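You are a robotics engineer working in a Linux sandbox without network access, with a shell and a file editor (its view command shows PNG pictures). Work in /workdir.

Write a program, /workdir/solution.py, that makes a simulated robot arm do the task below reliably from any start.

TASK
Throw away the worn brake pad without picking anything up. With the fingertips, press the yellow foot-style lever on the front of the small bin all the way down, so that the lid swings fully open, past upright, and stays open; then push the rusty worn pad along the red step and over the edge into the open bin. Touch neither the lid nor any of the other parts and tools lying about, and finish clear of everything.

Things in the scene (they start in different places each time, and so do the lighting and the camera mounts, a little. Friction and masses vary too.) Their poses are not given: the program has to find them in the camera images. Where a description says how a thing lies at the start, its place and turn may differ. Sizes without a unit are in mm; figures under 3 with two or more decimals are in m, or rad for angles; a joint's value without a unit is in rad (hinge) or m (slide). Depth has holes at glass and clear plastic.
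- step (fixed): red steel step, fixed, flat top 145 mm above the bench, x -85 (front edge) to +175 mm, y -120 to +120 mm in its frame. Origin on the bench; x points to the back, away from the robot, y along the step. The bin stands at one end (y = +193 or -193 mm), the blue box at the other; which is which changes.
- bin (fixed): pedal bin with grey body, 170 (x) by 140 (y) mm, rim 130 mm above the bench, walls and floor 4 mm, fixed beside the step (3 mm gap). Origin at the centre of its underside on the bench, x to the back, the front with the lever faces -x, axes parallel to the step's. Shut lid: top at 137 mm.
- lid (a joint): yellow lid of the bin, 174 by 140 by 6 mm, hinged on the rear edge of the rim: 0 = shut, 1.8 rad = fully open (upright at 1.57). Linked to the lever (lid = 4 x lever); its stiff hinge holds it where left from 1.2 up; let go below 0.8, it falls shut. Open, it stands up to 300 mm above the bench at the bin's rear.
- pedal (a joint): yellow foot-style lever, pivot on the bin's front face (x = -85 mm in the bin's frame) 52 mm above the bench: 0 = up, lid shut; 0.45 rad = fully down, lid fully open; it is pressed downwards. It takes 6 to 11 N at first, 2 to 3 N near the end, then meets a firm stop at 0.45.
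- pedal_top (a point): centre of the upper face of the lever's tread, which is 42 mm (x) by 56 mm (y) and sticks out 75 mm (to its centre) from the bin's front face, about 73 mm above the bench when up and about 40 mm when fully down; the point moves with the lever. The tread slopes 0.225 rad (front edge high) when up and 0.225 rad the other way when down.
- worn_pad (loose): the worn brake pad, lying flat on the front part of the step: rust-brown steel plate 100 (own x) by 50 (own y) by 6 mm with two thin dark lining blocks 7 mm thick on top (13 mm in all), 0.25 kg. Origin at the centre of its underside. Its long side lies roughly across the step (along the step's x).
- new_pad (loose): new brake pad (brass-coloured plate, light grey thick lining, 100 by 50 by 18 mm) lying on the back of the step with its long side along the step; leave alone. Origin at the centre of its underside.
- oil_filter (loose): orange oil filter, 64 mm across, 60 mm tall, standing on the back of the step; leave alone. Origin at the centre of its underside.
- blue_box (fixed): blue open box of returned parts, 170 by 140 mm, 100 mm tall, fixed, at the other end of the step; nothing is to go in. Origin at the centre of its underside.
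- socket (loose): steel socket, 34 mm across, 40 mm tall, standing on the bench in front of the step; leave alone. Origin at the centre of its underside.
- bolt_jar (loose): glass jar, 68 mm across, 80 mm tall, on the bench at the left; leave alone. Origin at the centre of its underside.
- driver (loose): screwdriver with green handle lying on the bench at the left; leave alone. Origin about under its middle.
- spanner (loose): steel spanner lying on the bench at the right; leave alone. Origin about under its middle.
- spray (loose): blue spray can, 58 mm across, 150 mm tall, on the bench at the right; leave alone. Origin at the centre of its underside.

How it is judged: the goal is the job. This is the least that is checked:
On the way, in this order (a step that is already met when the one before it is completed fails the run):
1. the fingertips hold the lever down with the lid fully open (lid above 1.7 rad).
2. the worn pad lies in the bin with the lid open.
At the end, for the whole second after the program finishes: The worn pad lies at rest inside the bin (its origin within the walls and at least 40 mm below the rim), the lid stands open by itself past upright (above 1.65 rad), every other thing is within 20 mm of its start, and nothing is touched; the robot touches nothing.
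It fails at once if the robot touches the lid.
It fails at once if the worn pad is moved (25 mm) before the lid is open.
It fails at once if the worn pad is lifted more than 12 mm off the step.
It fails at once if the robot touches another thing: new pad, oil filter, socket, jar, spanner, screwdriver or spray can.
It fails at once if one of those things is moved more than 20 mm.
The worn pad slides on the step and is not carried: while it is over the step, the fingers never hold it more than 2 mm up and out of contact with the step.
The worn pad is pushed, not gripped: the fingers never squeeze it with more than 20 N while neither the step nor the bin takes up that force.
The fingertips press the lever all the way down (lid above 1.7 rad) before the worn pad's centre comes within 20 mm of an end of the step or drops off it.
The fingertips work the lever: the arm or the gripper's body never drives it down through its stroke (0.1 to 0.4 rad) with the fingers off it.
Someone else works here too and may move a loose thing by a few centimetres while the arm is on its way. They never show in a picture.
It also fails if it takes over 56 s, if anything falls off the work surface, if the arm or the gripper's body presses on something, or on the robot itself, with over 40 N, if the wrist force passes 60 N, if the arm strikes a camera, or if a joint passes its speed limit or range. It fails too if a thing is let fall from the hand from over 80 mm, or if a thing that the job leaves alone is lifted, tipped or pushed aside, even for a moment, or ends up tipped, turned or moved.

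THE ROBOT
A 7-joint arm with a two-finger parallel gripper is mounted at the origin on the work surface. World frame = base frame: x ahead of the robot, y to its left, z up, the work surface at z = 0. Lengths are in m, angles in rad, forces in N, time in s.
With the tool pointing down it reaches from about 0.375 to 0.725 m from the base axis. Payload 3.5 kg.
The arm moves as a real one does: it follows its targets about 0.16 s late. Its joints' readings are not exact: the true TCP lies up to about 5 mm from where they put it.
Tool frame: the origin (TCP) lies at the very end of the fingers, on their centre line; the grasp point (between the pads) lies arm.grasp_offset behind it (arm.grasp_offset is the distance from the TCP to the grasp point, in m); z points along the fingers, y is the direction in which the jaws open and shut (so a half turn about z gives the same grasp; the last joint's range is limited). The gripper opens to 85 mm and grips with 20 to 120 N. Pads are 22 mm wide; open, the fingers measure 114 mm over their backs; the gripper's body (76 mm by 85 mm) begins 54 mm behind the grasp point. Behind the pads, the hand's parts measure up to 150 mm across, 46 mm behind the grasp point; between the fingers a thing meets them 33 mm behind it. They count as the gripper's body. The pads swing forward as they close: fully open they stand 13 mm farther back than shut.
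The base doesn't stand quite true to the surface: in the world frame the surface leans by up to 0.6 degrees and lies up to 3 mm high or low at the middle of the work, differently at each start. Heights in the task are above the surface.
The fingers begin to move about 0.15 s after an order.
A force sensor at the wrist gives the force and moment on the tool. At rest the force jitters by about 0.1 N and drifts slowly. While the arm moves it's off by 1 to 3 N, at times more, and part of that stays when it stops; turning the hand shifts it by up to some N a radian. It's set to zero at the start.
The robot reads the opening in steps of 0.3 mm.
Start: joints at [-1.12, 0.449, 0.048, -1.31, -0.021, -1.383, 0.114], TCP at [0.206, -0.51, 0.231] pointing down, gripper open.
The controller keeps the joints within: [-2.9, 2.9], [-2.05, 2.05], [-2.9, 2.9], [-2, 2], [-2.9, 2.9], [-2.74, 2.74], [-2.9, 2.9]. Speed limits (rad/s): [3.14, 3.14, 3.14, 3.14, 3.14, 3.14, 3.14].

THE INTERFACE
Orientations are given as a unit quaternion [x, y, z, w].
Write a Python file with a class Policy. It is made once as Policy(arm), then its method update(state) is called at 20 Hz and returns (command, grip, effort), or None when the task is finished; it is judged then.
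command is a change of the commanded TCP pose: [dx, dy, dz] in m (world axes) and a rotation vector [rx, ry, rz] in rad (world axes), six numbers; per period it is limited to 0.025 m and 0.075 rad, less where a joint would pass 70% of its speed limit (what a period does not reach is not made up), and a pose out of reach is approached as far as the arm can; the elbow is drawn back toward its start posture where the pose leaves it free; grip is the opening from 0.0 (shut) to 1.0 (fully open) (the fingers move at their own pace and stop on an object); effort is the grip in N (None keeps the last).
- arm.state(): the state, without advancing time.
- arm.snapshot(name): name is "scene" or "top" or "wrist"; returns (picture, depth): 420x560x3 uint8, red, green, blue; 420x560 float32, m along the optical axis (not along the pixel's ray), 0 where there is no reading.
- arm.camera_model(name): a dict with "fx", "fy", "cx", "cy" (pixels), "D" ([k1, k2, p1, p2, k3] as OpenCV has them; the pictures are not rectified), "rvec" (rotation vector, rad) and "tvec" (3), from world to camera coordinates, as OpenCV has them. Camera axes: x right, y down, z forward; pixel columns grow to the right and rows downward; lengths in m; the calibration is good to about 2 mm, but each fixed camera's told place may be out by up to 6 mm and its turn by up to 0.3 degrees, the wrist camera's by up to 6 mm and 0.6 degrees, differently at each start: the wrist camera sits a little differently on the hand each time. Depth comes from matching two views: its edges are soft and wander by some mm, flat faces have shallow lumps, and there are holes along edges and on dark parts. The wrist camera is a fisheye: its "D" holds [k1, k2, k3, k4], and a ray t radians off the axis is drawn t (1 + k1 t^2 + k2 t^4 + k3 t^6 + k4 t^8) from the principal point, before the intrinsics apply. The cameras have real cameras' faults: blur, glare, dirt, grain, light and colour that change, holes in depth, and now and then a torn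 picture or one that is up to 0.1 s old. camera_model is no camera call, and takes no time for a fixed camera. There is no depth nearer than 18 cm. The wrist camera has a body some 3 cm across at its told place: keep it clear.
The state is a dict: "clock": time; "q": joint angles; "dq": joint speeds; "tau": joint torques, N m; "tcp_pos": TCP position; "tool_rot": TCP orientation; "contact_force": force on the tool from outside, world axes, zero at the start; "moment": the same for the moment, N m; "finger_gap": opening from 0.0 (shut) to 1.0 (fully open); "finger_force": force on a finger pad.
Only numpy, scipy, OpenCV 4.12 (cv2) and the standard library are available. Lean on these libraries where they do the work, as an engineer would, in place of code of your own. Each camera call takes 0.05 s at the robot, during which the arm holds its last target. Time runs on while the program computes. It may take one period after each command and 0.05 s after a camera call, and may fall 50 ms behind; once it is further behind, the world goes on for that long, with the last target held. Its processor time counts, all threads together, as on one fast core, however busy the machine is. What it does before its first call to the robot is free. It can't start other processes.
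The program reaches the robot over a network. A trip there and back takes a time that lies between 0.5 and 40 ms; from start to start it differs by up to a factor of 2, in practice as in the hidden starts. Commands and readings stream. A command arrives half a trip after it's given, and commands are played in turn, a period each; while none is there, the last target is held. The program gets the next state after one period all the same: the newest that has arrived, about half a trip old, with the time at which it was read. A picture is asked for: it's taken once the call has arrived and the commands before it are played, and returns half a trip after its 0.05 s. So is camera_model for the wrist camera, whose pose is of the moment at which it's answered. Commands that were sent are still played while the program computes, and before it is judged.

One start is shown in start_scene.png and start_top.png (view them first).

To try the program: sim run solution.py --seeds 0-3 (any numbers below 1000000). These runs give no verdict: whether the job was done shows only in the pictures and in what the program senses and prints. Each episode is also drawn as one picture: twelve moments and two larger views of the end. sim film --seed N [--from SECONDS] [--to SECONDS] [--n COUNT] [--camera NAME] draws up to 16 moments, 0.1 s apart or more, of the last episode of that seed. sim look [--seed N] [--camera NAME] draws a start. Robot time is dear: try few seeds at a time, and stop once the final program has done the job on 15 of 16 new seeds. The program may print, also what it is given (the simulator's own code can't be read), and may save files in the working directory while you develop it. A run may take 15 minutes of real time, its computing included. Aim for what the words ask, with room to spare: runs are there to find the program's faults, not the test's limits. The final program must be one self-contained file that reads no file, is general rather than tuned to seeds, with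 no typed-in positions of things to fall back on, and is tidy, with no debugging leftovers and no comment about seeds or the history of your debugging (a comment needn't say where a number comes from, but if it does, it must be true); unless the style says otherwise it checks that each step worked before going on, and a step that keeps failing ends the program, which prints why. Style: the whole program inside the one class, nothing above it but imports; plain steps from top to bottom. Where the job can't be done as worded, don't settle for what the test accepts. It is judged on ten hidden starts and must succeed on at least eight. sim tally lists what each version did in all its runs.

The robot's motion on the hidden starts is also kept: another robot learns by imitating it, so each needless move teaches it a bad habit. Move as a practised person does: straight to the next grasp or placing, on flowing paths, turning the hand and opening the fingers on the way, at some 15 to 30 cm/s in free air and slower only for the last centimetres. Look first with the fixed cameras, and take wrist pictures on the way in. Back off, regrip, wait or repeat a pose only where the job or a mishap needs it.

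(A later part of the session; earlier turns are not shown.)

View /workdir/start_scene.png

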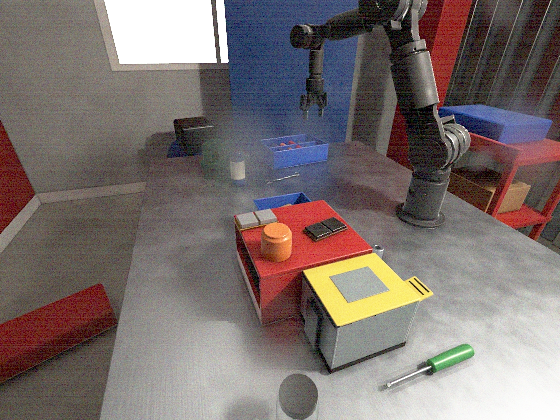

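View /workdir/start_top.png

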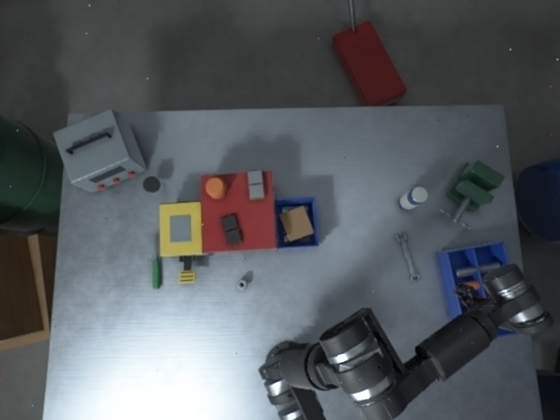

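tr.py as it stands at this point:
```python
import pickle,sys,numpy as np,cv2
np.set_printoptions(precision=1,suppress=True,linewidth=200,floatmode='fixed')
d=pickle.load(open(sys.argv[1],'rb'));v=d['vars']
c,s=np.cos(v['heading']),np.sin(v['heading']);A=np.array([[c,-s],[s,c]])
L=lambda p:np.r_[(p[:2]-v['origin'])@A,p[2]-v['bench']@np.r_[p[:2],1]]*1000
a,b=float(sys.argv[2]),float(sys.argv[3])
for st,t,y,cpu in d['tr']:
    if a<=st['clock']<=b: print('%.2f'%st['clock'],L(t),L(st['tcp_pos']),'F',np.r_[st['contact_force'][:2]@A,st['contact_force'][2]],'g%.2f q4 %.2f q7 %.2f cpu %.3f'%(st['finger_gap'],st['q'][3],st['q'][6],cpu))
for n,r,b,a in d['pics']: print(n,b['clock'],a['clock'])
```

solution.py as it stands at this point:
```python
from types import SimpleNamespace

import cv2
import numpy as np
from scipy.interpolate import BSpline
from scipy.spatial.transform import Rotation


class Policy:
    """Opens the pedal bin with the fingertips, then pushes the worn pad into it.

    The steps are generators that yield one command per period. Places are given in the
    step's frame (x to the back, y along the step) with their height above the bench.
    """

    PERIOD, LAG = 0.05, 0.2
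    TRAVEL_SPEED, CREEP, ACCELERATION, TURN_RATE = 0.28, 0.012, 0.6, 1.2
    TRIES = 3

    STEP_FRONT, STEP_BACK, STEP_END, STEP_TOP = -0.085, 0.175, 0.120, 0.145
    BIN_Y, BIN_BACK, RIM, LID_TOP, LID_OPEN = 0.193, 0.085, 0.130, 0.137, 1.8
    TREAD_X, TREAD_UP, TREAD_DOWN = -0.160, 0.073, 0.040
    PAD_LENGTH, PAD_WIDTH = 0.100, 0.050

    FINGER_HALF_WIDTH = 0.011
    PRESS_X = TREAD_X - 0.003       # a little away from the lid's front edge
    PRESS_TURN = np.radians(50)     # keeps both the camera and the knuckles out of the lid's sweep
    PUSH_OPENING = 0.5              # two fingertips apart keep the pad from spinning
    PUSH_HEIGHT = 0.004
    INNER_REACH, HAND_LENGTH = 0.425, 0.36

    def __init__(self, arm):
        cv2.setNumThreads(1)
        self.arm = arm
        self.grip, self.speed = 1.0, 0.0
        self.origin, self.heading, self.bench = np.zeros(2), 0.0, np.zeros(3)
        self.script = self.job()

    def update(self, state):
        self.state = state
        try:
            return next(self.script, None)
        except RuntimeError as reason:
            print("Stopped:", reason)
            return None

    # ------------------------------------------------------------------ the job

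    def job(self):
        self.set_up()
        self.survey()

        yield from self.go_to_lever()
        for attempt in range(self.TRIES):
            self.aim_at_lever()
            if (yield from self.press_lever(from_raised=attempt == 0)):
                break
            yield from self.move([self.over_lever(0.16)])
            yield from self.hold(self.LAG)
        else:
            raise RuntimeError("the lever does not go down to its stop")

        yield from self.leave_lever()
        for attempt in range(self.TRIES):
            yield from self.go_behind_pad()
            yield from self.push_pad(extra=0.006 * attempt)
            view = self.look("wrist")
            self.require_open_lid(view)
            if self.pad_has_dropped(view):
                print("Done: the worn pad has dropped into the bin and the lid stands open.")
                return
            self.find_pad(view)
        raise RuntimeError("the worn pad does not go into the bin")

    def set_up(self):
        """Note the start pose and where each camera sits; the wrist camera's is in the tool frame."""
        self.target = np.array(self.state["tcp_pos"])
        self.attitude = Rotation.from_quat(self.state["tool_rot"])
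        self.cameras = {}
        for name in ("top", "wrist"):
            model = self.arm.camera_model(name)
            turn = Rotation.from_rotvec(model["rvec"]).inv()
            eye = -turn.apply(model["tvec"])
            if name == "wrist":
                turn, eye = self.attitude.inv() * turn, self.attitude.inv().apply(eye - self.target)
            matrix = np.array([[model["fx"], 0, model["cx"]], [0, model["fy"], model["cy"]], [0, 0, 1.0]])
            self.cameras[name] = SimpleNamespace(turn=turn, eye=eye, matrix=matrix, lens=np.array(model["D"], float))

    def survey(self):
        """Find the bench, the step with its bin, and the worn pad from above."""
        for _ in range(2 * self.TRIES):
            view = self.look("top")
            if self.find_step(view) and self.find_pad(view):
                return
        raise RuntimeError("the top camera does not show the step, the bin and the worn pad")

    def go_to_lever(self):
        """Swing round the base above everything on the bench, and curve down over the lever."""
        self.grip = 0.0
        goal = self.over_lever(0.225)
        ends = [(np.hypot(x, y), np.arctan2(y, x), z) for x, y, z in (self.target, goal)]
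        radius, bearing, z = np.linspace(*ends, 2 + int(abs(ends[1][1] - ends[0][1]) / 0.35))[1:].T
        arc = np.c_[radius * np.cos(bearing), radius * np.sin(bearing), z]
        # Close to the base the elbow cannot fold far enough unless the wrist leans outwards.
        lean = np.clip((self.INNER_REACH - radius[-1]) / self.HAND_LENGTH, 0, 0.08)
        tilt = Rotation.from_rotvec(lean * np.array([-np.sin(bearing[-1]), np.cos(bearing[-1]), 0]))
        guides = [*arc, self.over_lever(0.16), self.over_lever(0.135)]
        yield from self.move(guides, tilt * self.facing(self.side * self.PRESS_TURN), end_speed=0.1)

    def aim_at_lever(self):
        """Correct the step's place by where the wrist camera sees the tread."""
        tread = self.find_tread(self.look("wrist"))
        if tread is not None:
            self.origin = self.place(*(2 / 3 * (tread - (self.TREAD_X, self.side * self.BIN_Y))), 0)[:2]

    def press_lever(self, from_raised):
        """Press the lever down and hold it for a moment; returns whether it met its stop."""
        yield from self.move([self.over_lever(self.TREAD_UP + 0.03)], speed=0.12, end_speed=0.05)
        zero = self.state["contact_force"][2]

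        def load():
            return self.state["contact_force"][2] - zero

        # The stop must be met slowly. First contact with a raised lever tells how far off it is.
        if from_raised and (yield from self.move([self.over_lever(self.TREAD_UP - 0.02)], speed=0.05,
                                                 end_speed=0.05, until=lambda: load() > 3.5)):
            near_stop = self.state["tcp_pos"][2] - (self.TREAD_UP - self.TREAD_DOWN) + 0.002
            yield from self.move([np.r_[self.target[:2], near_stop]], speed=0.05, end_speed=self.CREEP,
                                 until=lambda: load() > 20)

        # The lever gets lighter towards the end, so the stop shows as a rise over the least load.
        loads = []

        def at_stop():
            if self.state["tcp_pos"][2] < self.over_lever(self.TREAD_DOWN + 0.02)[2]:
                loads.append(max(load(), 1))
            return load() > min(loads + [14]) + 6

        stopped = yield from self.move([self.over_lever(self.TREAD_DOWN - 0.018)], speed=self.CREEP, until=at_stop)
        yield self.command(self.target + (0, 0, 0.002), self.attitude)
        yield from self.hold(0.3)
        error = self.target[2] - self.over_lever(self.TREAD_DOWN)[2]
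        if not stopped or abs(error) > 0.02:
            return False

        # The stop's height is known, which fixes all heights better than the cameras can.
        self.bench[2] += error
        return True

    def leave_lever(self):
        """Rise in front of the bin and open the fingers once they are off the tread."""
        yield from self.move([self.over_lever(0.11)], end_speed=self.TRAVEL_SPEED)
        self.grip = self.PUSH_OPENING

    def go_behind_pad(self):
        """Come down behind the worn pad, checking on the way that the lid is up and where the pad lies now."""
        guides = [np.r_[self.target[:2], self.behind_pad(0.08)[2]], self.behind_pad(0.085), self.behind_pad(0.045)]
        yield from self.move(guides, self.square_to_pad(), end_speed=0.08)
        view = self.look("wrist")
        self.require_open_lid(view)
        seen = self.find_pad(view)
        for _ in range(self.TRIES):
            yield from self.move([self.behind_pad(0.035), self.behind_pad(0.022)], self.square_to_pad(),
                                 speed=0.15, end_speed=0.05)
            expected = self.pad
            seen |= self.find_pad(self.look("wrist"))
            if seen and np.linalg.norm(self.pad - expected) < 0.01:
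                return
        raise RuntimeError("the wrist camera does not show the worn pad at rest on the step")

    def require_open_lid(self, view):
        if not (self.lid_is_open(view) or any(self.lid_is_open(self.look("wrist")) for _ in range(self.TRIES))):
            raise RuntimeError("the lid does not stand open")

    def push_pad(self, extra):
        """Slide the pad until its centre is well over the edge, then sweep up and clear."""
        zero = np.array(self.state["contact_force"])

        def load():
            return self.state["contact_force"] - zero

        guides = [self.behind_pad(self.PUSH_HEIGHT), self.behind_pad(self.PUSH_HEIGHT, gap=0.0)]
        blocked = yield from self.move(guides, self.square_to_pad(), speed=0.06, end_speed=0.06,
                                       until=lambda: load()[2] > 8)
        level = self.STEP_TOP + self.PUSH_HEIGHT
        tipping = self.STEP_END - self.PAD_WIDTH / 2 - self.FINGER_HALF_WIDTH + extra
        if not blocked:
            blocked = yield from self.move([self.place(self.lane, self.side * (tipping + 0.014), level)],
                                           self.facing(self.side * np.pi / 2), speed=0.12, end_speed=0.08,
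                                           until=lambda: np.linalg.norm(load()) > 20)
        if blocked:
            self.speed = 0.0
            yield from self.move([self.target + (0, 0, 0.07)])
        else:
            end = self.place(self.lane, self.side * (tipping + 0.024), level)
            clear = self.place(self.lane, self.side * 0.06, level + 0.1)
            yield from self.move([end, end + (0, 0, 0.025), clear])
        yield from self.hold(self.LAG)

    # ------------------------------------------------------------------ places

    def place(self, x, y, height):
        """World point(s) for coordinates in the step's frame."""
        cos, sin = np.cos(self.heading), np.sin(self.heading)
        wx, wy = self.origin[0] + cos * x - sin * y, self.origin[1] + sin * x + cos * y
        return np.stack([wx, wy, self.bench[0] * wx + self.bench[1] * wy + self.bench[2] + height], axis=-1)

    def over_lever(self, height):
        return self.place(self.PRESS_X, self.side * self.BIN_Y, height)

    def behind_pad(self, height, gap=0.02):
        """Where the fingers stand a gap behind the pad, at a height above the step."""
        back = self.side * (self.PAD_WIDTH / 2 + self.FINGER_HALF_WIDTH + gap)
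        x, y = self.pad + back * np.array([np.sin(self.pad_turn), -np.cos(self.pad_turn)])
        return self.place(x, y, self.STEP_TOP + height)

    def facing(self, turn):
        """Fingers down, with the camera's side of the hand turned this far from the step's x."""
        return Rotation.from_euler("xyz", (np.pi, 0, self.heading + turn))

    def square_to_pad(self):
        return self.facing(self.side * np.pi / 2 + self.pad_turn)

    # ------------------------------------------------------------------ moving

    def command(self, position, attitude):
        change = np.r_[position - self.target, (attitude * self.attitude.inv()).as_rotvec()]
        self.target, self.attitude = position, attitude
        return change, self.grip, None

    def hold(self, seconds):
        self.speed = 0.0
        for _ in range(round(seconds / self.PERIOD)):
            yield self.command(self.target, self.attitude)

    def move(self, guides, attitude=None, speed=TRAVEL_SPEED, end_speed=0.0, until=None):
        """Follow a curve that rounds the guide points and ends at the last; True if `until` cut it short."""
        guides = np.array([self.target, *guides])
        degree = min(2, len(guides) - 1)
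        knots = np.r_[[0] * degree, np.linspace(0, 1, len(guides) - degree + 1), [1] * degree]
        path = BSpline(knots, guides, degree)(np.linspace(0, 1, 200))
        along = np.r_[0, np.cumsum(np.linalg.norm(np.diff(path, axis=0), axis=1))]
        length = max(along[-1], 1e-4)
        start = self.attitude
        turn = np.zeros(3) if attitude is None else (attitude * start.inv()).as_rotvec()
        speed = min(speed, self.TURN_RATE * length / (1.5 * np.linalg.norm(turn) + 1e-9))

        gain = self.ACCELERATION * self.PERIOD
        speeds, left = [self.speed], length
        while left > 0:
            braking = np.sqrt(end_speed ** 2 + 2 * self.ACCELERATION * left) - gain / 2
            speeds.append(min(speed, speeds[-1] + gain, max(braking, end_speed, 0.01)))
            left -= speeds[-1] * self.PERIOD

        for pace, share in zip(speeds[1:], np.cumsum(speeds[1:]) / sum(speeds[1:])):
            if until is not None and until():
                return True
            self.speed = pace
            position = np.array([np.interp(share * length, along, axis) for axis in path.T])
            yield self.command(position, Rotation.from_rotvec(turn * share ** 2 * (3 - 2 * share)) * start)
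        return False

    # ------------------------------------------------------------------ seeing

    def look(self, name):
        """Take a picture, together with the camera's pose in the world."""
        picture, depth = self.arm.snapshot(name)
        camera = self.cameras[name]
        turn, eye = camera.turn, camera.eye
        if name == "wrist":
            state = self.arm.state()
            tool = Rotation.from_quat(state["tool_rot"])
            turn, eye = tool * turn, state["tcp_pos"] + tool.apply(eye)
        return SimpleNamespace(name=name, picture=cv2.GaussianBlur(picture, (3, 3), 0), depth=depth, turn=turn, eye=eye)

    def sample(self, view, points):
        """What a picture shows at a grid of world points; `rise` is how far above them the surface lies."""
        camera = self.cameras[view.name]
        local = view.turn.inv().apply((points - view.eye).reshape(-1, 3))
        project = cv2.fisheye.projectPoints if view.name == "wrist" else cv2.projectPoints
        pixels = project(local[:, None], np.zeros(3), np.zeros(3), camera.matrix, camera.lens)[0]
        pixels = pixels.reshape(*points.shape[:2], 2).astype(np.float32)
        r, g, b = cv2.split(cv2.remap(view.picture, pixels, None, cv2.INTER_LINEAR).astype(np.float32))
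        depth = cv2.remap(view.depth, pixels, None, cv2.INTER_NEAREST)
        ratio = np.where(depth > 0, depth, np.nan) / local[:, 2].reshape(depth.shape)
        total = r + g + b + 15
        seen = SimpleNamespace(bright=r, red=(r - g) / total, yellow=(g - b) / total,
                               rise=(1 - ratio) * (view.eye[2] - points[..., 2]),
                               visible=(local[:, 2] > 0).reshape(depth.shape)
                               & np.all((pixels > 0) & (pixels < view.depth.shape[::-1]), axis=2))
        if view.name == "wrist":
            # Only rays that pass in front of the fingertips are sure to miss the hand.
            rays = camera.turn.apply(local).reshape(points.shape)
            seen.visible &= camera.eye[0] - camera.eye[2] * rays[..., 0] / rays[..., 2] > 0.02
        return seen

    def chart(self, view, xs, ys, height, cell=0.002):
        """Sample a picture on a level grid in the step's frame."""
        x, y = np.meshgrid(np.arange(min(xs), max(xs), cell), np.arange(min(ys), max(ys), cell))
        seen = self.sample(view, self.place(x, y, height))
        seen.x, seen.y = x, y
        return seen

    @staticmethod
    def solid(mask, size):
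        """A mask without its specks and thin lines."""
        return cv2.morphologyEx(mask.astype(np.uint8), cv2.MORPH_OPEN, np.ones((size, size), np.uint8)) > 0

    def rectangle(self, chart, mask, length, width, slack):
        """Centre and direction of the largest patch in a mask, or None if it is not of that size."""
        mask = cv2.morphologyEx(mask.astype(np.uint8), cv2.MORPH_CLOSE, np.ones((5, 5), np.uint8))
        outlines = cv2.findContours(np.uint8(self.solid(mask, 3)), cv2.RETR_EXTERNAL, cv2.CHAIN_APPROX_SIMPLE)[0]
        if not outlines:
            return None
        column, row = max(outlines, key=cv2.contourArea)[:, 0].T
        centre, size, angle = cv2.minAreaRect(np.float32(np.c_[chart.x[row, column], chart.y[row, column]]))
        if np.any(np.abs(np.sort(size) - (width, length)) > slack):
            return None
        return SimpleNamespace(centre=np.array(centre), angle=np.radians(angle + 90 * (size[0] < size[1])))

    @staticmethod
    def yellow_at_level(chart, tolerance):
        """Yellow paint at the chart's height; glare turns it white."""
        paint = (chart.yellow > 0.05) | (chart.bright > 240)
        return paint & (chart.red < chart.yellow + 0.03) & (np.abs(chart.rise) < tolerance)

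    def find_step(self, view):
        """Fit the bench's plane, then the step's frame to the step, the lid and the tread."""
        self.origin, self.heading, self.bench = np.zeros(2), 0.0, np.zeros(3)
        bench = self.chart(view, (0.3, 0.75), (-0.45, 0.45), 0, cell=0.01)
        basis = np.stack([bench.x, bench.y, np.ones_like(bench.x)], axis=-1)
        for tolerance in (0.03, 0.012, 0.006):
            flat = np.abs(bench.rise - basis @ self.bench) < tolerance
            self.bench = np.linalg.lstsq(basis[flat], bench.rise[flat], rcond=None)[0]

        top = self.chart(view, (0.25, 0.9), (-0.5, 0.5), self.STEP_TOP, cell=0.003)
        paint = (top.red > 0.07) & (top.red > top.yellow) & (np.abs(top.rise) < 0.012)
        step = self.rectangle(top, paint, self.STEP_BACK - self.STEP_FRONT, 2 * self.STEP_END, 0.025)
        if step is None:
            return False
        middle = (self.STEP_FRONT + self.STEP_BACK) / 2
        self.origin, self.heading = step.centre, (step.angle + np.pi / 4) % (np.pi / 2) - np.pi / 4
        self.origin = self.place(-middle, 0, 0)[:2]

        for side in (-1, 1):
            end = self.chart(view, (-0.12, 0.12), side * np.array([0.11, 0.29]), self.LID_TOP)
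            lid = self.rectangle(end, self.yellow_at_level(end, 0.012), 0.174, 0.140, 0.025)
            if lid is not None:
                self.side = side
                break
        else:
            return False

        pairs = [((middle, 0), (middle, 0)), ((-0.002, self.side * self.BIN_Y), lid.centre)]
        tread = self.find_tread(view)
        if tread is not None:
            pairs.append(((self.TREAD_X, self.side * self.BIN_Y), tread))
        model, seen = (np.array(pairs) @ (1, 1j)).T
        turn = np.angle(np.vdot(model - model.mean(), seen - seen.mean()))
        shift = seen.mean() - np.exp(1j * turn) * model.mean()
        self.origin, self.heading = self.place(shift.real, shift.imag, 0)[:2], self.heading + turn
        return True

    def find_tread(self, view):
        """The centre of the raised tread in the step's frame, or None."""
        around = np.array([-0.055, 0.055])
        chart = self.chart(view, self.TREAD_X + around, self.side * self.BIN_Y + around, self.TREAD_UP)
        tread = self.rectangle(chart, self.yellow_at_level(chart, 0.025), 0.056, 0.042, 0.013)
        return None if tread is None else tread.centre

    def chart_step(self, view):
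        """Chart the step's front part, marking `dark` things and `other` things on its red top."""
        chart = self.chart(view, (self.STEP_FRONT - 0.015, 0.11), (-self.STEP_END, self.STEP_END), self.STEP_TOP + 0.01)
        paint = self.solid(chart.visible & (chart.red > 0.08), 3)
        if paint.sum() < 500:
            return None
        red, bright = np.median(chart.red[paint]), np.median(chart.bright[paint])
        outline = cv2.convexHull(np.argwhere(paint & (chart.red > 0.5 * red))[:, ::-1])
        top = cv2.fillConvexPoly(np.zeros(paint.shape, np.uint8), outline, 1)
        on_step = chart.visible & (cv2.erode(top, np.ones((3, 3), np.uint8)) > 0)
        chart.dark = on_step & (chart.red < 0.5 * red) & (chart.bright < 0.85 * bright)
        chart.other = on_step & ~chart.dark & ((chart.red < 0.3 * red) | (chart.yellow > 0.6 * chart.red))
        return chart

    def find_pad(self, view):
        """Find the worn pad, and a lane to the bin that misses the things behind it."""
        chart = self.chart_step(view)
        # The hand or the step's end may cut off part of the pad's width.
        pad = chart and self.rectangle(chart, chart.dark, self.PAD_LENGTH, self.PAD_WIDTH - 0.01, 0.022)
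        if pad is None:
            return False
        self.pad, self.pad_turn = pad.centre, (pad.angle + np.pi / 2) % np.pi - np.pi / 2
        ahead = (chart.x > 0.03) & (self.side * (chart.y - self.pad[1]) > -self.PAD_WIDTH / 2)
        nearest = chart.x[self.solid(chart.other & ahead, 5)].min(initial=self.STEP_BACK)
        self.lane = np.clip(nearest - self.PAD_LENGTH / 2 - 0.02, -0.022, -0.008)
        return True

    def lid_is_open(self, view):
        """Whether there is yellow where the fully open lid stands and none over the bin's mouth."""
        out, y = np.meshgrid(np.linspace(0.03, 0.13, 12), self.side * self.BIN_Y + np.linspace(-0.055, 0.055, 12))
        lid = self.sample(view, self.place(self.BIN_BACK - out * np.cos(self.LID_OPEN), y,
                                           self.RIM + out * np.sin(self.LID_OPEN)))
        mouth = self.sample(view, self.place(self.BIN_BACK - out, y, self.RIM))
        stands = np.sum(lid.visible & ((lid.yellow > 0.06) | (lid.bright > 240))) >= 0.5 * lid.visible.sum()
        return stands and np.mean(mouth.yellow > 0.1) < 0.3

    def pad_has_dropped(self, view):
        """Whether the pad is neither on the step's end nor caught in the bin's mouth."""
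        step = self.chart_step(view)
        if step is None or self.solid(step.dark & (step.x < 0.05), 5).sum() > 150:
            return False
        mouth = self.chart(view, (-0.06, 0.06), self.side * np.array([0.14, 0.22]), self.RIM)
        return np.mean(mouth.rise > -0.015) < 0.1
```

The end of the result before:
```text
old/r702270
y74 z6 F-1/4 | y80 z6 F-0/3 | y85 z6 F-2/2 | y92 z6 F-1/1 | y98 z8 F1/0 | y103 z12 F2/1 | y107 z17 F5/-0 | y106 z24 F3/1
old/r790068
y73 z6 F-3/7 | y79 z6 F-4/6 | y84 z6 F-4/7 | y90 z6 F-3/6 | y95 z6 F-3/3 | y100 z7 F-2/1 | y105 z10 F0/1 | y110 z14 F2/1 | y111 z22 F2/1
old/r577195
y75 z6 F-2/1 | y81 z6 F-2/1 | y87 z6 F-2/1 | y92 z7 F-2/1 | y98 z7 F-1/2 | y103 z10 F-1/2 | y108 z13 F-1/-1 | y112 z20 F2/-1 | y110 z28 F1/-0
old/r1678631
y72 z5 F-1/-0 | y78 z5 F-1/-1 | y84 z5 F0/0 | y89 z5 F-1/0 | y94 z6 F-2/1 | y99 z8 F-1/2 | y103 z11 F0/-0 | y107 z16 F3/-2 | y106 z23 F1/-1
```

```bash
cd /workdir; python3 tr.py old/r790068.pkl 7.4 10.2 | cut -c1-75;  python3 tr.py old/r702270.pkl 9 11.1 | cut -c1-75
```

```text
7.42 [-25.2  85.0 167.0] [-36.6  78.7 189.1] F [-1.2  0.1  0.3] g0.50 q4 -1
7.47 [-25.1  84.4 164.1] [-34.2  79.7 184.8] F [ 0.1  0.3 -0.6] g0.50 q4 -1
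7.62 [-25.0  83.4 161.3] [-27.6  81.6 173.1] F [0.6 0.6 0.0] g0.50 q4 -1.27
7.67 [-24.9  82.0 158.7] [-26.8  82.5 171.3] F [ 0.1  0.2 -0.1] g0.50 q4 -1
7.72 [-24.9  80.3 156.3] [-26.2  83.1 169.7] F [ 0.5  1.3 -0.0] g0.50 q4 -1
7.77 [-24.9  78.3 154.1] [-26.2  83.3 167.6] F [0.3 0.4 0.5] g0.50 q4 -1.28
7.82 [-25.0  75.9 152.4] [-26.3  83.3 165.0] F [0.9 0.1 0.1] g0.50 q4 -1.28
7.87 [-25.1  73.2 151.0] [-26.6  83.3 162.4] F [ 0.7  0.2 -0.1] g0.50 q4 -1
7.92 [-25.3  70.4 150.1] [-26.9  82.8 159.9] F [ 0.2 -0.1  0.4] g0.50 q4 -1
7.97 [-25.4  67.5 149.4] [-27.2  81.8 157.6] F [-0.7  1.1 -0.5] g0.50 q4 -1
8.02 [-25.6  64.6 149.1] [-27.4  80.3 155.6] F [0.1 1.6 0.2] g0.50 q4 -1.30
8.07 [-25.8  61.6 149.0] [-27.4  77.1 154.0] F [ 0.5  0.7 -0.4] g0.50 q4 -1
8.12 [-25.3  57.3 149.0] [-27.4  73.6 152.7] F [0.6 0.9 0.5] g0.50 q4 -1.31
8.17 [-24.7  51.4 149.0] [-27.5  70.1 151.4] F [ 0.9 -0.0  0.2] g0.50 q4 -1
8.22 [-24.0  45.5 149.0] [-27.7  66.3 150.3] F [0.1 0.1 0.2] g0.50 q4 -1.31
8.27 [-23.4  39.7 149.0] [-27.7  62.5 149.4] F [ 1.0  0.2 -0.9] g0.50 q4 -1
8.32 [-22.7  33.8 149.0] [-27.5  58.4 148.9] F [ 1.2  0.5 -0.3] g0.50 q4 -1
8.37 [-22.1  28.0 149.0] [-27.3  54.7 148.6] F [1.9 1.0 0.2] g0.50 q4 -1.32
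8.42 [-21.4  22.1 149.0] [-26.9  50.7 148.6] F [ 1.5  3.7 -0.0] g0.50 q4 -1
8.47 [-20.7  16.3 149.0] [-26.2  44.6 148.7] F [ 0.6  1.3 -1.6] g0.50 q4 -1
8.52 [-20.1  10.4 149.0] [-25.6  38.3 148.9] F [-0.0  0.6 -0.3] g0.50 q4 -1
8.57 [-19.4   4.6 149.0] [-24.9  32.2 149.1] F [-0.5  1.1 -0.1] g0.50 q4 -1
8.62 [-18.8  -1.3 149.0] [-24.4  26.2 149.1] F [0.2 1.7 0.2] g0.50 q4 -1.32
8.67 [-18.1  -7.1 149.0] [-23.9  20.3 149.1] F [ 0.7  1.6 -0.8] g0.50 q4 -1
8.72 [-17.5 -13.0 149.0] [-23.4  14.4 149.0] F [1.0 0.9 0.6] g0.50 q4 -1.32
8.77 [-16.8 -18.8 149.0] [-22.8   8.6 149.1] F [-0.2  0.4  0.4] g0.50 q4 -1
8.82 [-16.2 -24.7 149.0] [-22.0   2.7 149.7] F [0.2 0.8 0.4] g0.50 q4 -1.32
8.87 [-15.5 -30.6 149.0] [-21.1  -3.2 150.3] F [ 0.2  0.6 -0.8] g0.50 q4 -1
8.92 [-14.9 -36.4 149.0] [-20.3  -9.0 151.1] F [ 0.1  1.1 -0.8] g0.50 q4 -1
8.97 [-14.2 -42.3 149.0] [-19.4 -14.9 151.5] F [0.5 0.8 0.2] g0.50 q4 -1.31
9.02 [-13.6 -48.1 149.0] [-18.8 -20.8 151.5] F [-0.1  0.9  1.9] g0.50 q4 -1
9.07 [-12.9 -54.0 149.0] [-18.1 -26.7 151.4] F [0.7 2.0 2.3] g0.50 q4 -1.31
9.12 [-12.3 -59.8 149.0] [-17.4 -32.5 151.3] F [0.8 3.3 2.3] g0.50 q4 -1.30
9.17 [-11.6 -65.7 149.0] [-16.7 -38.4 151.2] F [0.8 2.4 3.2] g0.50 q4 -1.30
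9.22 [-11.0 -71.5 149.0] [-16.1 -44.1 151.2] F [-0.1  2.9  4.6] g0.50 q4 -1
9.27 [-10.3 -77.4 149.0] [-15.6 -49.7 151.1] F [-0.4  3.2  5.5] g0.50 q4 -1
9.32 [ -9.6 -83.2 149.0] [-15.1 -55.3 151.1] F [0.2 4.3 5.8] g0.50 q4 -1.29
9.37 [ -9.0 -89.1 149.0] [-14.6 -61.1 151.1] F [-0.2  4.1  4.7] g0.50 q4 -1
9.42 [ -8.4 -94.1 149.0] [-14.0 -67.0 151.1] F [-1.1  3.0  5.4] g0.50 q4 -1
9.47 [ -8.0 -98.0 149.0] [-13.5 -72.9 151.1] F [-0.7  3.5  6.9] g0.50 q4 -1
9.52 [  -8.0 -103.3  150.2] [-12.9 -78.7 151.1] F [-0.5  4.0  5.8] g0.50 q4
9.57 [  -8.0 -107.3  155.7] [-12.4 -84.5 151.1] F [0.1 3.6 6.7] g0.50 q4 -1
9.62 [  -8.0 -107.7  164.1] [-11.9 -89.8 151.1] F [-0.5  3.1  5.6] g0.50 q4
9.67 [  -8.0 -104.2  173.4] [-11.6 -94.8 151.2] F [-0.1  2.8  2.8] g0.50 q4
9.72 [ -8.0 -99.2 183.7] [ -11.3 -100.0  152.3] F [0.4 2.1 1.3] g0.50 q4 -1
9.77 [ -8.0 -92.9 195.1] [ -11.2 -105.0  155.2] F [ 1.0 -0.5  0.8] g0.50 q4
9.82 [ -8.0 -86.4 206.3] [ -11.6 -109.6  159.5] F [ 0.1 -2.3  1.1] g0.50 q4
9.87 [ -8.0 -80.6 216.1] [ -12.4 -110.6  166.7] F [-0.4 -1.5  0.8] g0.50 q4
9.92 [ -8.0 -75.4 224.6] [ -12.1 -106.9  175.4] F [ 0.7 -1.3  2.0] g0.50 q4
9.97 [ -8.0 -70.9 231.8] [ -10.8 -101.3  185.1] F [ 1.6  0.9 -0.4] g0.50 q4
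10.02 [ -8.0 -67.2 237.7] [-10.5 -96.1 195.4] F [ 0.2 -0.2 -0.0] g0.50 q4 -
10.07 [ -8.0 -64.3 242.3] [-10.3 -91.0 205.4] F [ 0.1  0.6 -0.1] g0.50 q4 -
10.12 [ -8.0 -62.1 245.7] [-10.1 -85.7 214.5] F [ 0.2 -0.0 -0.3] g0.50 q4 -
10.17 [ -8.0 -60.8 247.8] [-10.0 -80.6 222.5] F [ 0.0 -1.1  0.1] g0.50 q4 -
top 0.025 0.1083
wrist 2.3833 2.475
wrist 7.125 7.225
wrist 7.475 7.5667
wrist 10.5167 10.6083
9.00 [  2.4 -47.6 161.4] [  2.5 -49.0 173.9] F [0.2 1.4 0.1] g0.50 q4 -1.50
9.05 [  2.0 -46.8 158.7] [  2.8 -49.2 171.8] F [-0.8  1.8  0.5] g0.50 q4 -1
9.10 [  1.4 -45.5 156.3] [  3.0 -49.2 170.0] F [-1.2  1.5  0.6] g0.50 q4 -1
9.15 [  0.7 -43.8 154.1] [  3.0 -49.0 167.8] F [-1.4  1.5  0.1] g0.50 q4 -1
9.20 [ -0.0 -41.8 152.3] [  2.7 -48.6 165.4] F [-0.4  1.5  0.2] g0.50 q4 -1
9.25 [ -0.8 -39.4 151.0] [  2.3 -47.9 162.9] F [-0.7  2.2  0.4] g0.50 q4 -1
9.30 [ -1.7 -36.9 150.0] [  1.8 -46.8 160.5] F [-0.1  1.2 -0.8] g0.50 q4 -1
9.35 [ -2.5 -34.2 149.4] [  1.1 -45.3 158.3] F [-0.0  1.7 -0.7] g0.50 q4 -1
9.40 [ -3.3 -31.5 149.1] [  0.4 -43.3 156.4] F [-0.3  1.8  0.2] g0.50 q4 -1
9.45 [ -4.2 -28.8 149.0] [ -0.4 -41.1 154.8] F [-0.5  1.8  1.0] g0.50 q4 -1
9.50 [ -4.3 -24.4 149.0] [ -1.1 -38.7 153.6] F [-0.8  2.6  0.1] g0.50 q4 -1
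9.55 [ -4.5 -18.5 149.0] [ -2.0 -36.1 152.6] F [ 0.1  1.9 -0.7] g0.50 q4 -1
9.60 [ -4.6 -12.5 149.0] [ -2.8 -33.4 151.8] F [-0.0  2.0 -0.3] g0.50 q4 -1
9.65 [ -4.8  -6.6 149.0] [ -3.5 -30.4 151.4] F [-0.6  1.3  0.1] g0.50 q4 -1
9.70 [ -5.0  -0.7 149.0] [ -4.1 -26.6 151.3] F [0.4 1.0 0.4] g0.50 q4 -1.55
9.75 [ -5.2   5.3 149.0] [ -4.7 -22.1 151.2] F [-0.6  1.5 -0.3] g0.50 q4 -1
9.80 [ -5.4  11.2 149.0] [ -5.9 -18.2 151.0] F [ 0.3 -0.1  1.0] g0.50 q4 -1
9.85 [ -5.5  17.1 149.0] [ -6.2 -13.4 150.8] F [-0.9 -2.0  1.9] g0.50 q4 -1
9.90 [ -5.7  23.1 149.0] [ -6.1  -7.9 150.8] F [-1.4 -1.2  2.1] g0.50 q4 -1
9.95 [ -5.9  29.0 149.0] [ -6.2  -1.8 150.9] F [-1.5 -0.3  3.2] g0.50 q4 -1
10.00 [ -6.1  34.9 149.0] [ -6.2   4.4 150.9] F [-0.4 -1.6  3.3] g0.50 q4 -
10.05 [ -6.3  40.8 149.0] [ -6.4  10.6 150.9] F [-1.8 -0.9  3.2] g0.50 q4 -
10.10 [ -6.4  46.8 149.0] [ -6.6  16.5 150.9] F [-1.4 -1.3  3.1] g0.50 q4 -
10.15 [ -6.6  52.7 149.0] [ -6.6  22.2 150.9] F [-1.0 -1.8  1.8] g0.50 q4 -
10.20 [ -6.8  58.6 149.0] [ -6.7  28.0 150.9] F [-2.1 -0.7  2.5] g0.50 q4 -
10.25 [ -7.0  64.6 149.0] [ -6.9  33.8 151.0] F [-0.7 -1.0  2.2] g0.50 q4 -
10.30 [ -7.2  70.5 149.0] [ -7.0  39.6 151.0] F [-1.0 -0.6  1.5] g0.50 q4 -
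10.35 [ -7.3  76.4 149.0] [ -7.1  45.4 151.0] F [-1.5 -1.1  2.1] g0.50 q4 -
10.40 [ -7.5  82.4 149.0] [ -7.2  51.2 151.0] F [-1.5 -0.9  3.7] g0.50 q4 -
10.45 [ -7.7  88.3 149.0] [ -7.3  57.1 151.1] F [-0.9 -1.4  3.9] g0.50 q4 -
10.50 [ -7.9  93.9 149.0] [ -7.4  62.9 151.1] F [ 0.1 -2.5  2.8] g0.50 q4 -
10.55 [ -8.0  98.0 149.0] [ -7.5  68.7 151.1] F [ 0.2 -1.9  3.6] g0.50 q4 -
10.60 [ -8.0 103.4 150.3] [ -7.6  74.5 151.1] F [-0.5 -1.2  3.9] g0.50 q4 -
10.65 [ -8.0 107.4 156.0] [ -7.7  79.9 151.1] F [-0.7 -0.5  2.8] g0.50 q4 -
10.70 [ -8.0 107.5 164.6] [ -7.9  85.1 151.2] F [-0.6 -1.6  1.6] g0.50 q4 -
10.75 [ -8.0 104.0 174.0] [ -8.6  91.6 151.3] F [-1.3 -1.1  1.1] g0.50 q4 -
10.80 [ -8.0  98.8 184.4] [ -9.4  98.0 153.1] F [-0.3  1.1  0.3] g0.50 q4 -
10.85 [ -8.0  92.5 195.9] [ -9.5 103.2 157.0] F [0.2 1.7 1.2] g0.50 q4 -1.4
10.90 [ -8.0  86.1 207.0] [ -9.0 107.1 162.0] F [-0.3  4.7 -0.3] g0.50 q4 -
10.95 [ -8.0  80.2 216.7] [ -9.1 106.0 169.5] F [-0.8  2.8  0.7] g0.50 q4 -
11.00 [ -8.0  75.1 225.1] [ -9.0 103.2 178.6] F [0.3 2.8 0.2] g0.50 q4 -1.4
11.05 [ -8.0  70.6 232.2] [ -8.8  99.0 188.7] F [-0.1  2.0  0.8] g0.50 q4 -
11.10 [ -8.0  67.0 238.0] [ -8.5  94.0 199.0] F [-0.7  2.7  1.5] g0.50 q4 -
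top 0.0167 0.1083
wrist 3.8417 3.925
wrist 8.525 8.6167
wrist 8.8667 8.95
wrist 11.6 11.6917
```

```bash
cd /workdir; python3 - <<'E'
s=open('solution.py').read()
a=s.index('        if from_raised and');b=s.index('            near_stop =')
s=s[:a]+'''        if from_raised:
            touched = yield from self.move([self.over_lever(self.TREAD_UP - 0.03)], speed=0.05, end_speed=0.05,
                                           until=lambda: load() > 3.5)
            if not touched:
                self.speed = 0.0
                return False
'''+s[b:]
open('solution.py','w').write(s)
E
tail -8 f2.py > t; cat solution.py hook.py > f2.py; sed -n '/^_R=/,$p' t >> f2.py; tail -9 f2.py; sim run f2.py --seeds 105; cat solution.py
```

```text
            yield from s.move([s.behind_pad(0.012)]); yield from s.hold(.3)
        yield from _Q.push_pad(s,extra)
_R=Policy
class Policy(_R):
    n=0
    def survey(s): _R.survey(s); s.pad=s.pad+(0.035,-s.side*0.02)
    def aim_at_lever(s):
        _R.aim_at_lever(s); s.n+=1
        s.PRESS_X=-0.21 if s.n==1 else -0.163
seed 105: ran (18.22 s, 0.07 s of it while the program computed)
  peaks (forces smoothed over 0.04 s; joint_speed as a share of its limit): {'wrist_N': 18.47, 'joint_speed': 0.4}
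  printed:
      top tread [ 0.013 -0.003]
     0.00 top pad True [-0.027 -0.012] -0.045 lane -0.008
      wrist tread [-0.012 -0.012]
      press False side -1 r 0.423 q4 -1.964 dz 0.0000 meas-cmd 0.0108 F 0.7
      wrist tread [-0.004 -0.   ]
      press True side -1 r 0.464 q4 -1.830 dz 0.0060 meas-cmd 0.0015 F 17.1
     13.57 wrist pad True [-0.0237 -0.0092] -0.05 lane -0.008
     14.06 wrist pad True [-0.03  -0.014] 0.0 lane -0.008
    Done: the worn pad has dropped into the bin and the lid stands open.
    /workdir/data/r516351.pkl
seed 105 drawn, picture: /workdir/pics/film_59_105.png
1 run
from types import SimpleNamespace

import cv2
import numpy as np
from scipy.interpolate import BSpline
from scipy.spatial.transform import Rotation


class Policy:
    """Opens the pedal bin with the fingertips, then pushes the worn pad into it.

    The steps are generators that yield one command per period. Places are given in the
    step's frame (x to the back, y along the step) with their height above the bench.
    """

    PERIOD, LAG = 0.05, 0.2
    TRAVEL_SPEED, CREEP, ACCELERATION, TURN_RATE = 0.28, 0.012, 0.6, 1.2
    TRIES = 3

    STEP_FRONT, STEP_BACK, STEP_END, STEP_TOP = -0.085, 0.175, 0.120, 0.145
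    BIN_Y, BIN_BACK, RIM, LID_TOP, LID_OPEN = 0.193, 0.085, 0.130, 0.137, 1.8
    TREAD_X, TREAD_UP, TREAD_DOWN = -0.160, 0.073, 0.040
    PAD_LENGTH, PAD_WIDTH = 0.100, 0.050

    FINGER_HALF_WIDTH = 0.011
    PRESS_X = TREAD_X - 0.003       # a little away from the lid's front edge
    PRESS_TURN = np.radians(50)     # keeps both the camera and the knuckles out of the lid's sweep
    PUSH_OPENING = 0.5              # two fingertips apart keep the pad from spinning
    PUSH_HEIGHT = 0.004
    INNER_REACH, HAND_LENGTH = 0.425, 0.36

    def __init__(self, arm):
        cv2.setNumThreads(1)
        self.arm = arm
        self.grip, self.speed = 1.0, 0.0
        self.origin, self.heading, self.bench = np.zeros(2), 0.0, np.zeros(3)
        self.script = self.job()

    def update(self, state):
        self.state = state
        try:
            return next(self.script, None)
        except RuntimeError as reason:
            print("Stopped:", reason)
            return None

    # ------------------------------------------------------------------ the job

    def job(self):
        self.set_up()
        self.survey()

        yield from self.go_to_lever()
        for attempt in range(self.TRIES):
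            self.aim_at_lever()
            if (yield from self.press_lever(from_raised=attempt == 0)):
                break
            yield from self.move([self.over_lever(0.16)])
            yield from self.hold(self.LAG)
        else:
            raise RuntimeError("the lever does not go down to its stop")

        yield from self.leave_lever()
        for attempt in range(self.TRIES):
            yield from self.go_behind_pad()
            yield from self.push_pad(extra=0.006 * attempt)
            view = self.look("wrist")
            self.require_open_lid(view)
            if self.pad_has_dropped(view):
                print("Done: the worn pad has dropped into the bin and the lid stands open.")
                return
            self.find_pad(view)
        raise RuntimeError("the worn pad does not go into the bin")

    def set_up(self):
        """Note the start pose and where each camera sits; the wrist camera's is in the tool frame."""
        self.target = np.array(self.state["tcp_pos"])
        self.attitude = Rotation.from_quat(self.state["tool_rot"])
        self.cameras = {}
        for name in ("top", "wrist"):
            model = self.arm.camera_model(name)
            turn = Rotation.from_rotvec(model["rvec"]).inv()
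            eye = -turn.apply(model["tvec"])
            if name == "wrist":
                turn, eye = self.attitude.inv() * turn, self.attitude.inv().apply(eye - self.target)
            matrix = np.array([[model["fx"], 0, model["cx"]], [0, model["fy"], model["cy"]], [0, 0, 1.0]])
            self.cameras[name] = SimpleNamespace(turn=turn, eye=eye, matrix=matrix, lens=np.array(model["D"], float))

    def survey(self):
        """Find the bench, the step with its bin, and the worn pad from above."""
        for _ in range(2 * self.TRIES):
            view = self.look("top")
            if self.find_step(view) and self.find_pad(view):
                return
        raise RuntimeError("the top camera does not show the step, the bin and the worn pad")

    def go_to_lever(self):
        """Swing round the base above everything on the bench, and curve down over the lever."""
        self.grip = 0.0
        goal = self.over_lever(0.225)
        ends = [(np.hypot(x, y), np.arctan2(y, x), z) for x, y, z in (self.target, goal)]
        radius, bearing, z = np.linspace(*ends, 2 + int(abs(ends[1][1] - ends[0][1]) / 0.35))[1:].T
        arc = np.c_[radius * np.cos(bearing), radius * np.sin(bearing), z]
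        # Close to the base the elbow cannot fold far enough unless the wrist leans outwards.
        lean = np.clip((self.INNER_REACH - radius[-1]) / self.HAND_LENGTH, 0, 0.08)
        tilt = Rotation.from_rotvec(lean * np.array([-np.sin(bearing[-1]), np.cos(bearing[-1]), 0]))
        guides = [*arc, self.over_lever(0.16), self.over_lever(0.135)]
        yield from self.move(guides, tilt * self.facing(self.side * self.PRESS_TURN), end_speed=0.1)

    def aim_at_lever(self):
        """Correct the step's place by where the wrist camera sees the tread."""
        tread = self.find_tread(self.look("wrist"))
        if tread is not None:
            self.origin = self.place(*(2 / 3 * (tread - (self.TREAD_X, self.side * self.BIN_Y))), 0)[:2]

    def press_lever(self, from_raised):
        """Press the lever down and hold it for a moment; returns whether it met its stop."""
        yield from self.move([self.over_lever(self.TREAD_UP + 0.03)], speed=0.12, end_speed=0.05)
        zero = self.state["contact_force"][2]

        def load():
            return self.state["contact_force"][2] - zero

        # The stop must be met slowly. First contact with a raised lever tells how far off it is.
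        if from_raised:
            touched = yield from self.move([self.over_lever(self.TREAD_UP - 0.03)], speed=0.05, end_speed=0.05,
                                           until=lambda: load() > 3.5)
            if not touched:
                self.speed = 0.0
                return False
            near_stop = self.state["tcp_pos"][2] - (self.TREAD_UP - self.TREAD_DOWN) + 0.002
            yield from self.move([np.r_[self.target[:2], near_stop]], speed=0.05, end_speed=self.CREEP,
                                 until=lambda: load() > 20)

        # The lever gets lighter towards the end, so the stop shows as a rise over the least load.
        loads = []

        def at_stop():
            if self.state["tcp_pos"][2] < self.over_lever(self.TREAD_DOWN + 0.02)[2]:
                loads.append(max(load(), 1))
            return load() > min(loads + [14]) + 6

        stopped = yield from self.move([self.over_lever(self.TREAD_DOWN - 0.018)], speed=self.CREEP, until=at_stop)
        yield self.command(self.target + (0, 0, 0.002), self.attitude)
        yield from self.hold(0.3)
        error = self.target[2] - self.over_lever(self.TREAD_DOWN)[2]
        if not stopped or abs(error) > 0.02:
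            return False

        # The stop's height is known, which fixes all heights better than the cameras can.
        self.bench[2] += error
        return True

    def leave_lever(self):
        """Rise in front of the bin and open the fingers once they are off the tread."""
        yield from self.move([self.over_lever(0.11)], end_speed=self.TRAVEL_SPEED)
        self.grip = self.PUSH_OPENING

    def go_behind_pad(self):
        """Come down behind the worn pad, checking on the way that the lid is up and where the pad lies now."""
        guides = [np.r_[self.target[:2], self.behind_pad(0.08)[2]], self.behind_pad(0.085), self.behind_pad(0.045)]
        yield from self.move(guides, self.square_to_pad(), end_speed=0.08)
        view = self.look("wrist")
        self.require_open_lid(view)
        seen = self.find_pad(view)
        for _ in range(self.TRIES):
            yield from self.move([self.behind_pad(0.035), self.behind_pad(0.022)], self.square_to_pad(),
                                 speed=0.15, end_speed=0.05)
            expected = self.pad
            seen |= self.find_pad(self.look("wrist"))
            if seen and np.linalg.norm(self.pad - expected) < 0.01:
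                return
        raise RuntimeError("the wrist camera does not show the worn pad at rest on the step")

    def require_open_lid(self, view):
        if not (self.lid_is_open(view) or any(self.lid_is_open(self.look("wrist")) for _ in range(self.TRIES))):
            raise RuntimeError("the lid does not stand open")

    def push_pad(self, extra):
        """Slide the pad until its centre is well over the edge, then sweep up and clear."""
        zero = np.array(self.state["contact_force"])

        def load():
            return self.state["contact_force"] - zero

        guides = [self.behind_pad(self.PUSH_HEIGHT), self.behind_pad(self.PUSH_HEIGHT, gap=0.0)]
        blocked = yield from self.move(guides, self.square_to_pad(), speed=0.06, end_speed=0.06,
                                       until=lambda: load()[2] > 8)
        level = self.STEP_TOP + self.PUSH_HEIGHT
        tipping = self.STEP_END - self.PAD_WIDTH / 2 - self.FINGER_HALF_WIDTH + extra
        if not blocked:
            blocked = yield from self.move([self.place(self.lane, self.side * (tipping + 0.014), level)],
                                           self.facing(self.side * np.pi / 2), speed=0.12, end_speed=0.08,
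                                           until=lambda: np.linalg.norm(load()) > 20)
        if blocked:
            self.speed = 0.0
            yield from self.move([self.target + (0, 0, 0.07)])
        else:
            end = self.place(self.lane, self.side * (tipping + 0.024), level)
            clear = self.place(self.lane, self.side * 0.06, level + 0.1)
            yield from self.move([end, end + (0, 0, 0.025), clear])
        yield from self.hold(self.LAG)

    # ------------------------------------------------------------------ places

    def place(self, x, y, height):
        """World point(s) for coordinates in the step's frame."""
        cos, sin = np.cos(self.heading), np.sin(self.heading)
        wx, wy = self.origin[0] + cos * x - sin * y, self.origin[1] + sin * x + cos * y
        return np.stack([wx, wy, self.bench[0] * wx + self.bench[1] * wy + self.bench[2] + height], axis=-1)

    def over_lever(self, height):
        return self.place(self.PRESS_X, self.side * self.BIN_Y, height)

    def behind_pad(self, height, gap=0.02):
        """Where the fingers stand a gap behind the pad, at a height above the step."""
        back = self.side * (self.PAD_WIDTH / 2 + self.FINGER_HALF_WIDTH + gap)
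        x, y = self.pad + back * np.array([np.sin(self.pad_turn), -np.cos(self.pad_turn)])
        return self.place(x, y, self.STEP_TOP + height)

    def facing(self, turn):
        """Fingers down, with the camera's side of the hand turned this far from the step's x."""
        return Rotation.from_euler("xyz", (np.pi, 0, self.heading + turn))

    def square_to_pad(self):
        return self.facing(self.side * np.pi / 2 + self.pad_turn)

    # ------------------------------------------------------------------ moving

    def command(self, position, attitude):
        change = np.r_[position - self.target, (attitude * self.attitude.inv()).as_rotvec()]
        self.target, self.attitude = position, attitude
        return change, self.grip, None

    def hold(self, seconds):
        self.speed = 0.0
        for _ in range(round(seconds / self.PERIOD)):
            yield self.command(self.target, self.attitude)

    def move(self, guides, attitude=None, speed=TRAVEL_SPEED, end_speed=0.0, until=None):
        """Follow a curve that rounds the guide points and ends at the last; True if `until` cut it short."""
        guides = np.array([self.target, *guides])
        degree = min(2, len(guides) - 1)
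        knots = np.r_[[0] * degree, np.linspace(0, 1, len(guides) - degree + 1), [1] * degree]
        path = BSpline(knots, guides, degree)(np.linspace(0, 1, 200))
        along = np.r_[0, np.cumsum(np.linalg.norm(np.diff(path, axis=0), axis=1))]
        length = max(along[-1], 1e-4)
        start = self.attitude
        turn = np.zeros(3) if attitude is None else (attitude * start.inv()).as_rotvec()
        speed = min(speed, self.TURN_RATE * length / (1.5 * np.linalg.norm(turn) + 1e-9))

        gain = self.ACCELERATION * self.PERIOD
        speeds, left = [self.speed], length
        while left > 0:
            braking = np.sqrt(end_speed ** 2 + 2 * self.ACCELERATION * left) - gain / 2
            speeds.append(min(speed, speeds[-1] + gain, max(braking, end_speed, 0.01)))
            left -= speeds[-1] * self.PERIOD

        for pace, share in zip(speeds[1:], np.cumsum(speeds[1:]) / sum(speeds[1:])):
            if until is not None and until():
                return True
            self.speed = pace
            position = np.array([np.interp(share * length, along, axis) for axis in path.T])
            yield self.command(position, Rotation.from_rotvec(turn * share ** 2 * (3 - 2 * share)) * start)
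        return False

    # ------------------------------------------------------------------ seeing

    def look(self, name):
        """Take a picture, together with the camera's pose in the world."""
        picture, depth = self.arm.snapshot(name)
        camera = self.cameras[name]
        turn, eye = camera.turn, camera.eye
        if name == "wrist":
            state = self.arm.state()
            tool = Rotation.from_quat(state["tool_rot"])
            turn, eye = tool * turn, state["tcp_pos"] + tool.apply(eye)
        return SimpleNamespace(name=name, picture=cv2.GaussianBlur(picture, (3, 3), 0), depth=depth, turn=turn, eye=eye)

    def sample(self, view, points):
        """What a picture shows at a grid of world points; `rise` is how far above them the surface lies."""
        camera = self.cameras[view.name]
        local = view.turn.inv().apply((points - view.eye).reshape(-1, 3))
        project = cv2.fisheye.projectPoints if view.name == "wrist" else cv2.projectPoints
        pixels = project(local[:, None], np.zeros(3), np.zeros(3), camera.matrix, camera.lens)[0]
        pixels = pixels.reshape(*points.shape[:2], 2).astype(np.float32)
        r, g, b = cv2.split(cv2.remap(view.picture, pixels, None, cv2.INTER_LINEAR).astype(np.float32))
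        depth = cv2.remap(view.depth, pixels, None, cv2.INTER_NEAREST)
        ratio = np.where(depth > 0, depth, np.nan) / local[:, 2].reshape(depth.shape)
        total = r + g + b + 15
        seen = SimpleNamespace(bright=r, red=(r - g) / total, yellow=(g - b) / total,
                               rise=(1 - ratio) * (view.eye[2] - points[..., 2]),
                               visible=(local[:, 2] > 0).reshape(depth.shape)
                               & np.all((pixels > 0) & (pixels < view.depth.shape[::-1]), axis=2))
        if view.name == "wrist":
            # Only rays that pass in front of the fingertips are sure to miss the hand.
            rays = camera.turn.apply(local).reshape(points.shape)
            seen.visible &= camera.eye[0] - camera.eye[2] * rays[..., 0] / rays[..., 2] > 0.02
        return seen

    def chart(self, view, xs, ys, height, cell=0.002):
        """Sample a picture on a level grid in the step's frame."""
        x, y = np.meshgrid(np.arange(min(xs), max(xs), cell), np.arange(min(ys), max(ys), cell))
        seen = self.sample(view, self.place(x, y, height))
        seen.x, seen.y = x, y
        return seen

    @staticmethod
    def solid(mask, size):
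        """A mask without its specks and thin lines."""
        return cv2.morphologyEx(mask.astype(np.uint8), cv2.MORPH_OPEN, np.ones((size, size), np.uint8)) > 0

    def rectangle(self, chart, mask, length, width, slack):
        """Centre and direction of the largest patch in a mask, or None if it is not of that size."""
        mask = cv2.morphologyEx(mask.astype(np.uint8), cv2.MORPH_CLOSE, np.ones((5, 5), np.uint8))
        outlines = cv2.findContours(np.uint8(self.solid(mask, 3)), cv2.RETR_EXTERNAL, cv2.CHAIN_APPROX_SIMPLE)[0]
        if not outlines:
            return None
        column, row = max(outlines, key=cv2.contourArea)[:, 0].T
        centre, size, angle = cv2.minAreaRect(np.float32(np.c_[chart.x[row, column], chart.y[row, column]]))
        if np.any(np.abs(np.sort(size) - (width, length)) > slack):
            return None
        return SimpleNamespace(centre=np.array(centre), angle=np.radians(angle + 90 * (size[0] < size[1])))

    @staticmethod
    def yellow_at_level(chart, tolerance):
        """Yellow paint at the chart's height; glare turns it white."""
        paint = (chart.yellow > 0.05) | (chart.bright > 240)
        return paint & (chart.red < chart.yellow + 0.03) & (np.abs(chart.rise) < tolerance)

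    def find_step(self, view):
        """Fit the bench's plane, then the step's frame to the step, the lid and the tread."""
        self.origin, self.heading, self.bench = np.zeros(2), 0.0, np.zeros(3)
        bench = self.chart(view, (0.3, 0.75), (-0.45, 0.45), 0, cell=0.01)
        basis = np.stack([bench.x, bench.y, np.ones_like(bench.x)], axis=-1)
        for tolerance in (0.03, 0.012, 0.006):
            flat = np.abs(bench.rise - basis @ self.bench) < tolerance
            self.bench = np.linalg.lstsq(basis[flat], bench.rise[flat], rcond=None)[0]

        top = self.chart(view, (0.25, 0.9), (-0.5, 0.5), self.STEP_TOP, cell=0.003)
        paint = (top.red > 0.07) & (top.red > top.yellow) & (np.abs(top.rise) < 0.012)
        step = self.rectangle(top, paint, self.STEP_BACK - self.STEP_FRONT, 2 * self.STEP_END, 0.025)
        if step is None:
            return False
        middle = (self.STEP_FRONT + self.STEP_BACK) / 2
        self.origin, self.heading = step.centre, (step.angle + np.pi / 4) % (np.pi / 2) - np.pi / 4
        self.origin = self.place(-middle, 0, 0)[:2]

        for side in (-1, 1):
            end = self.chart(view, (-0.12, 0.12), side * np.array([0.11, 0.29]), self.LID_TOP)
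            lid = self.rectangle(end, self.yellow_at_level(end, 0.012), 0.174, 0.140, 0.025)
            if lid is not None:
                self.side = side
                break
        else:
            return False

        pairs = [((middle, 0), (middle, 0)), ((-0.002, self.side * self.BIN_Y), lid.centre)]
        tread = self.find_tread(view)
        if tread is not None:
            pairs.append(((self.TREAD_X, self.side * self.BIN_Y), tread))
        model, seen = (np.array(pairs) @ (1, 1j)).T
        turn = np.angle(np.vdot(model - model.mean(), seen - seen.mean()))
        shift = seen.mean() - np.exp(1j * turn) * model.mean()
        self.origin, self.heading = self.place(shift.real, shift.imag, 0)[:2], self.heading + turn
        return True

    def find_tread(self, view):
        """The centre of the raised tread in the step's frame, or None."""
        around = np.array([-0.055, 0.055])
        chart = self.chart(view, self.TREAD_X + around, self.side * self.BIN_Y + around, self.TREAD_UP)
        tread = self.rectangle(chart, self.yellow_at_level(chart, 0.025), 0.056, 0.042, 0.013)
        return None if tread is None else tread.centre

    def chart_step(self, view):
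        """Chart the step's front part, marking `dark` things and `other` things on its red top."""
        chart = self.chart(view, (self.STEP_FRONT - 0.015, 0.11), (-self.STEP_END, self.STEP_END), self.STEP_TOP + 0.01)
        paint = self.solid(chart.visible & (chart.red > 0.08), 3)
        if paint.sum() < 500:
            return None
        red, bright = np.median(chart.red[paint]), np.median(chart.bright[paint])
        outline = cv2.convexHull(np.argwhere(paint & (chart.red > 0.5 * red))[:, ::-1])
        top = cv2.fillConvexPoly(np.zeros(paint.shape, np.uint8), outline, 1)
        on_step = chart.visible & (cv2.erode(top, np.ones((3, 3), np.uint8)) > 0)
        chart.dark = on_step & (chart.red < 0.5 * red) & (chart.bright < 0.85 * bright)
        chart.other = on_step & ~chart.dark & ((chart.red < 0.3 * red) | (chart.yellow > 0.6 * chart.red))
        return chart

    def find_pad(self, view):
        """Find the worn pad, and a lane to the bin that misses the things behind it."""
        chart = self.chart_step(view)
        # The hand or the step's end may cut off part of the pad's width.
        pad = chart and self.rectangle(chart, chart.dark, self.PAD_LENGTH, self.PAD_WIDTH - 0.01, 0.022)
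        if pad is None:
            return False
        self.pad, self.pad_turn = pad.centre, (pad.angle + np.pi / 2) % np.pi - np.pi / 2
        ahead = (chart.x > 0.03) & (self.side * (chart.y - self.pad[1]) > -self.PAD_WIDTH / 2)
        nearest = chart.x[self.solid(chart.other & ahead, 5)].min(initial=self.STEP_BACK)
        self.lane = np.clip(nearest - self.PAD_LENGTH / 2 - 0.02, -0.022, -0.008)
        return True

    def lid_is_open(self, view):
        """Whether there is yellow where the fully open lid stands and none over the bin's mouth."""
        out, y = np.meshgrid(np.linspace(0.03, 0.13, 12), self.side * self.BIN_Y + np.linspace(-0.055, 0.055, 12))
        lid = self.sample(view, self.place(self.BIN_BACK - out * np.cos(self.LID_OPEN), y,
                                           self.RIM + out * np.sin(self.LID_OPEN)))
        mouth = self.sample(view, self.place(self.BIN_BACK - out, y, self.RIM))
        stands = np.sum(lid.visible & ((lid.yellow > 0.06) | (lid.bright > 240))) >= 0.5 * lid.visible.sum()
        return stands and np.mean(mouth.yellow > 0.1) < 0.3

    def pad_has_dropped(self, view):
        """Whether the pad is neither on the step's end nor caught in the bin's mouth."""
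        step = self.chart_step(view)
        if step is None or self.solid(step.dark & (step.x < 0.05), 5).sum() > 150:
            return False
        mouth = self.chart(view, (-0.06, 0.06), self.side * np.array([0.14, 0.22]), self.RIM)
        return np.mean(mouth.rise > -0.015) < 0.1
```

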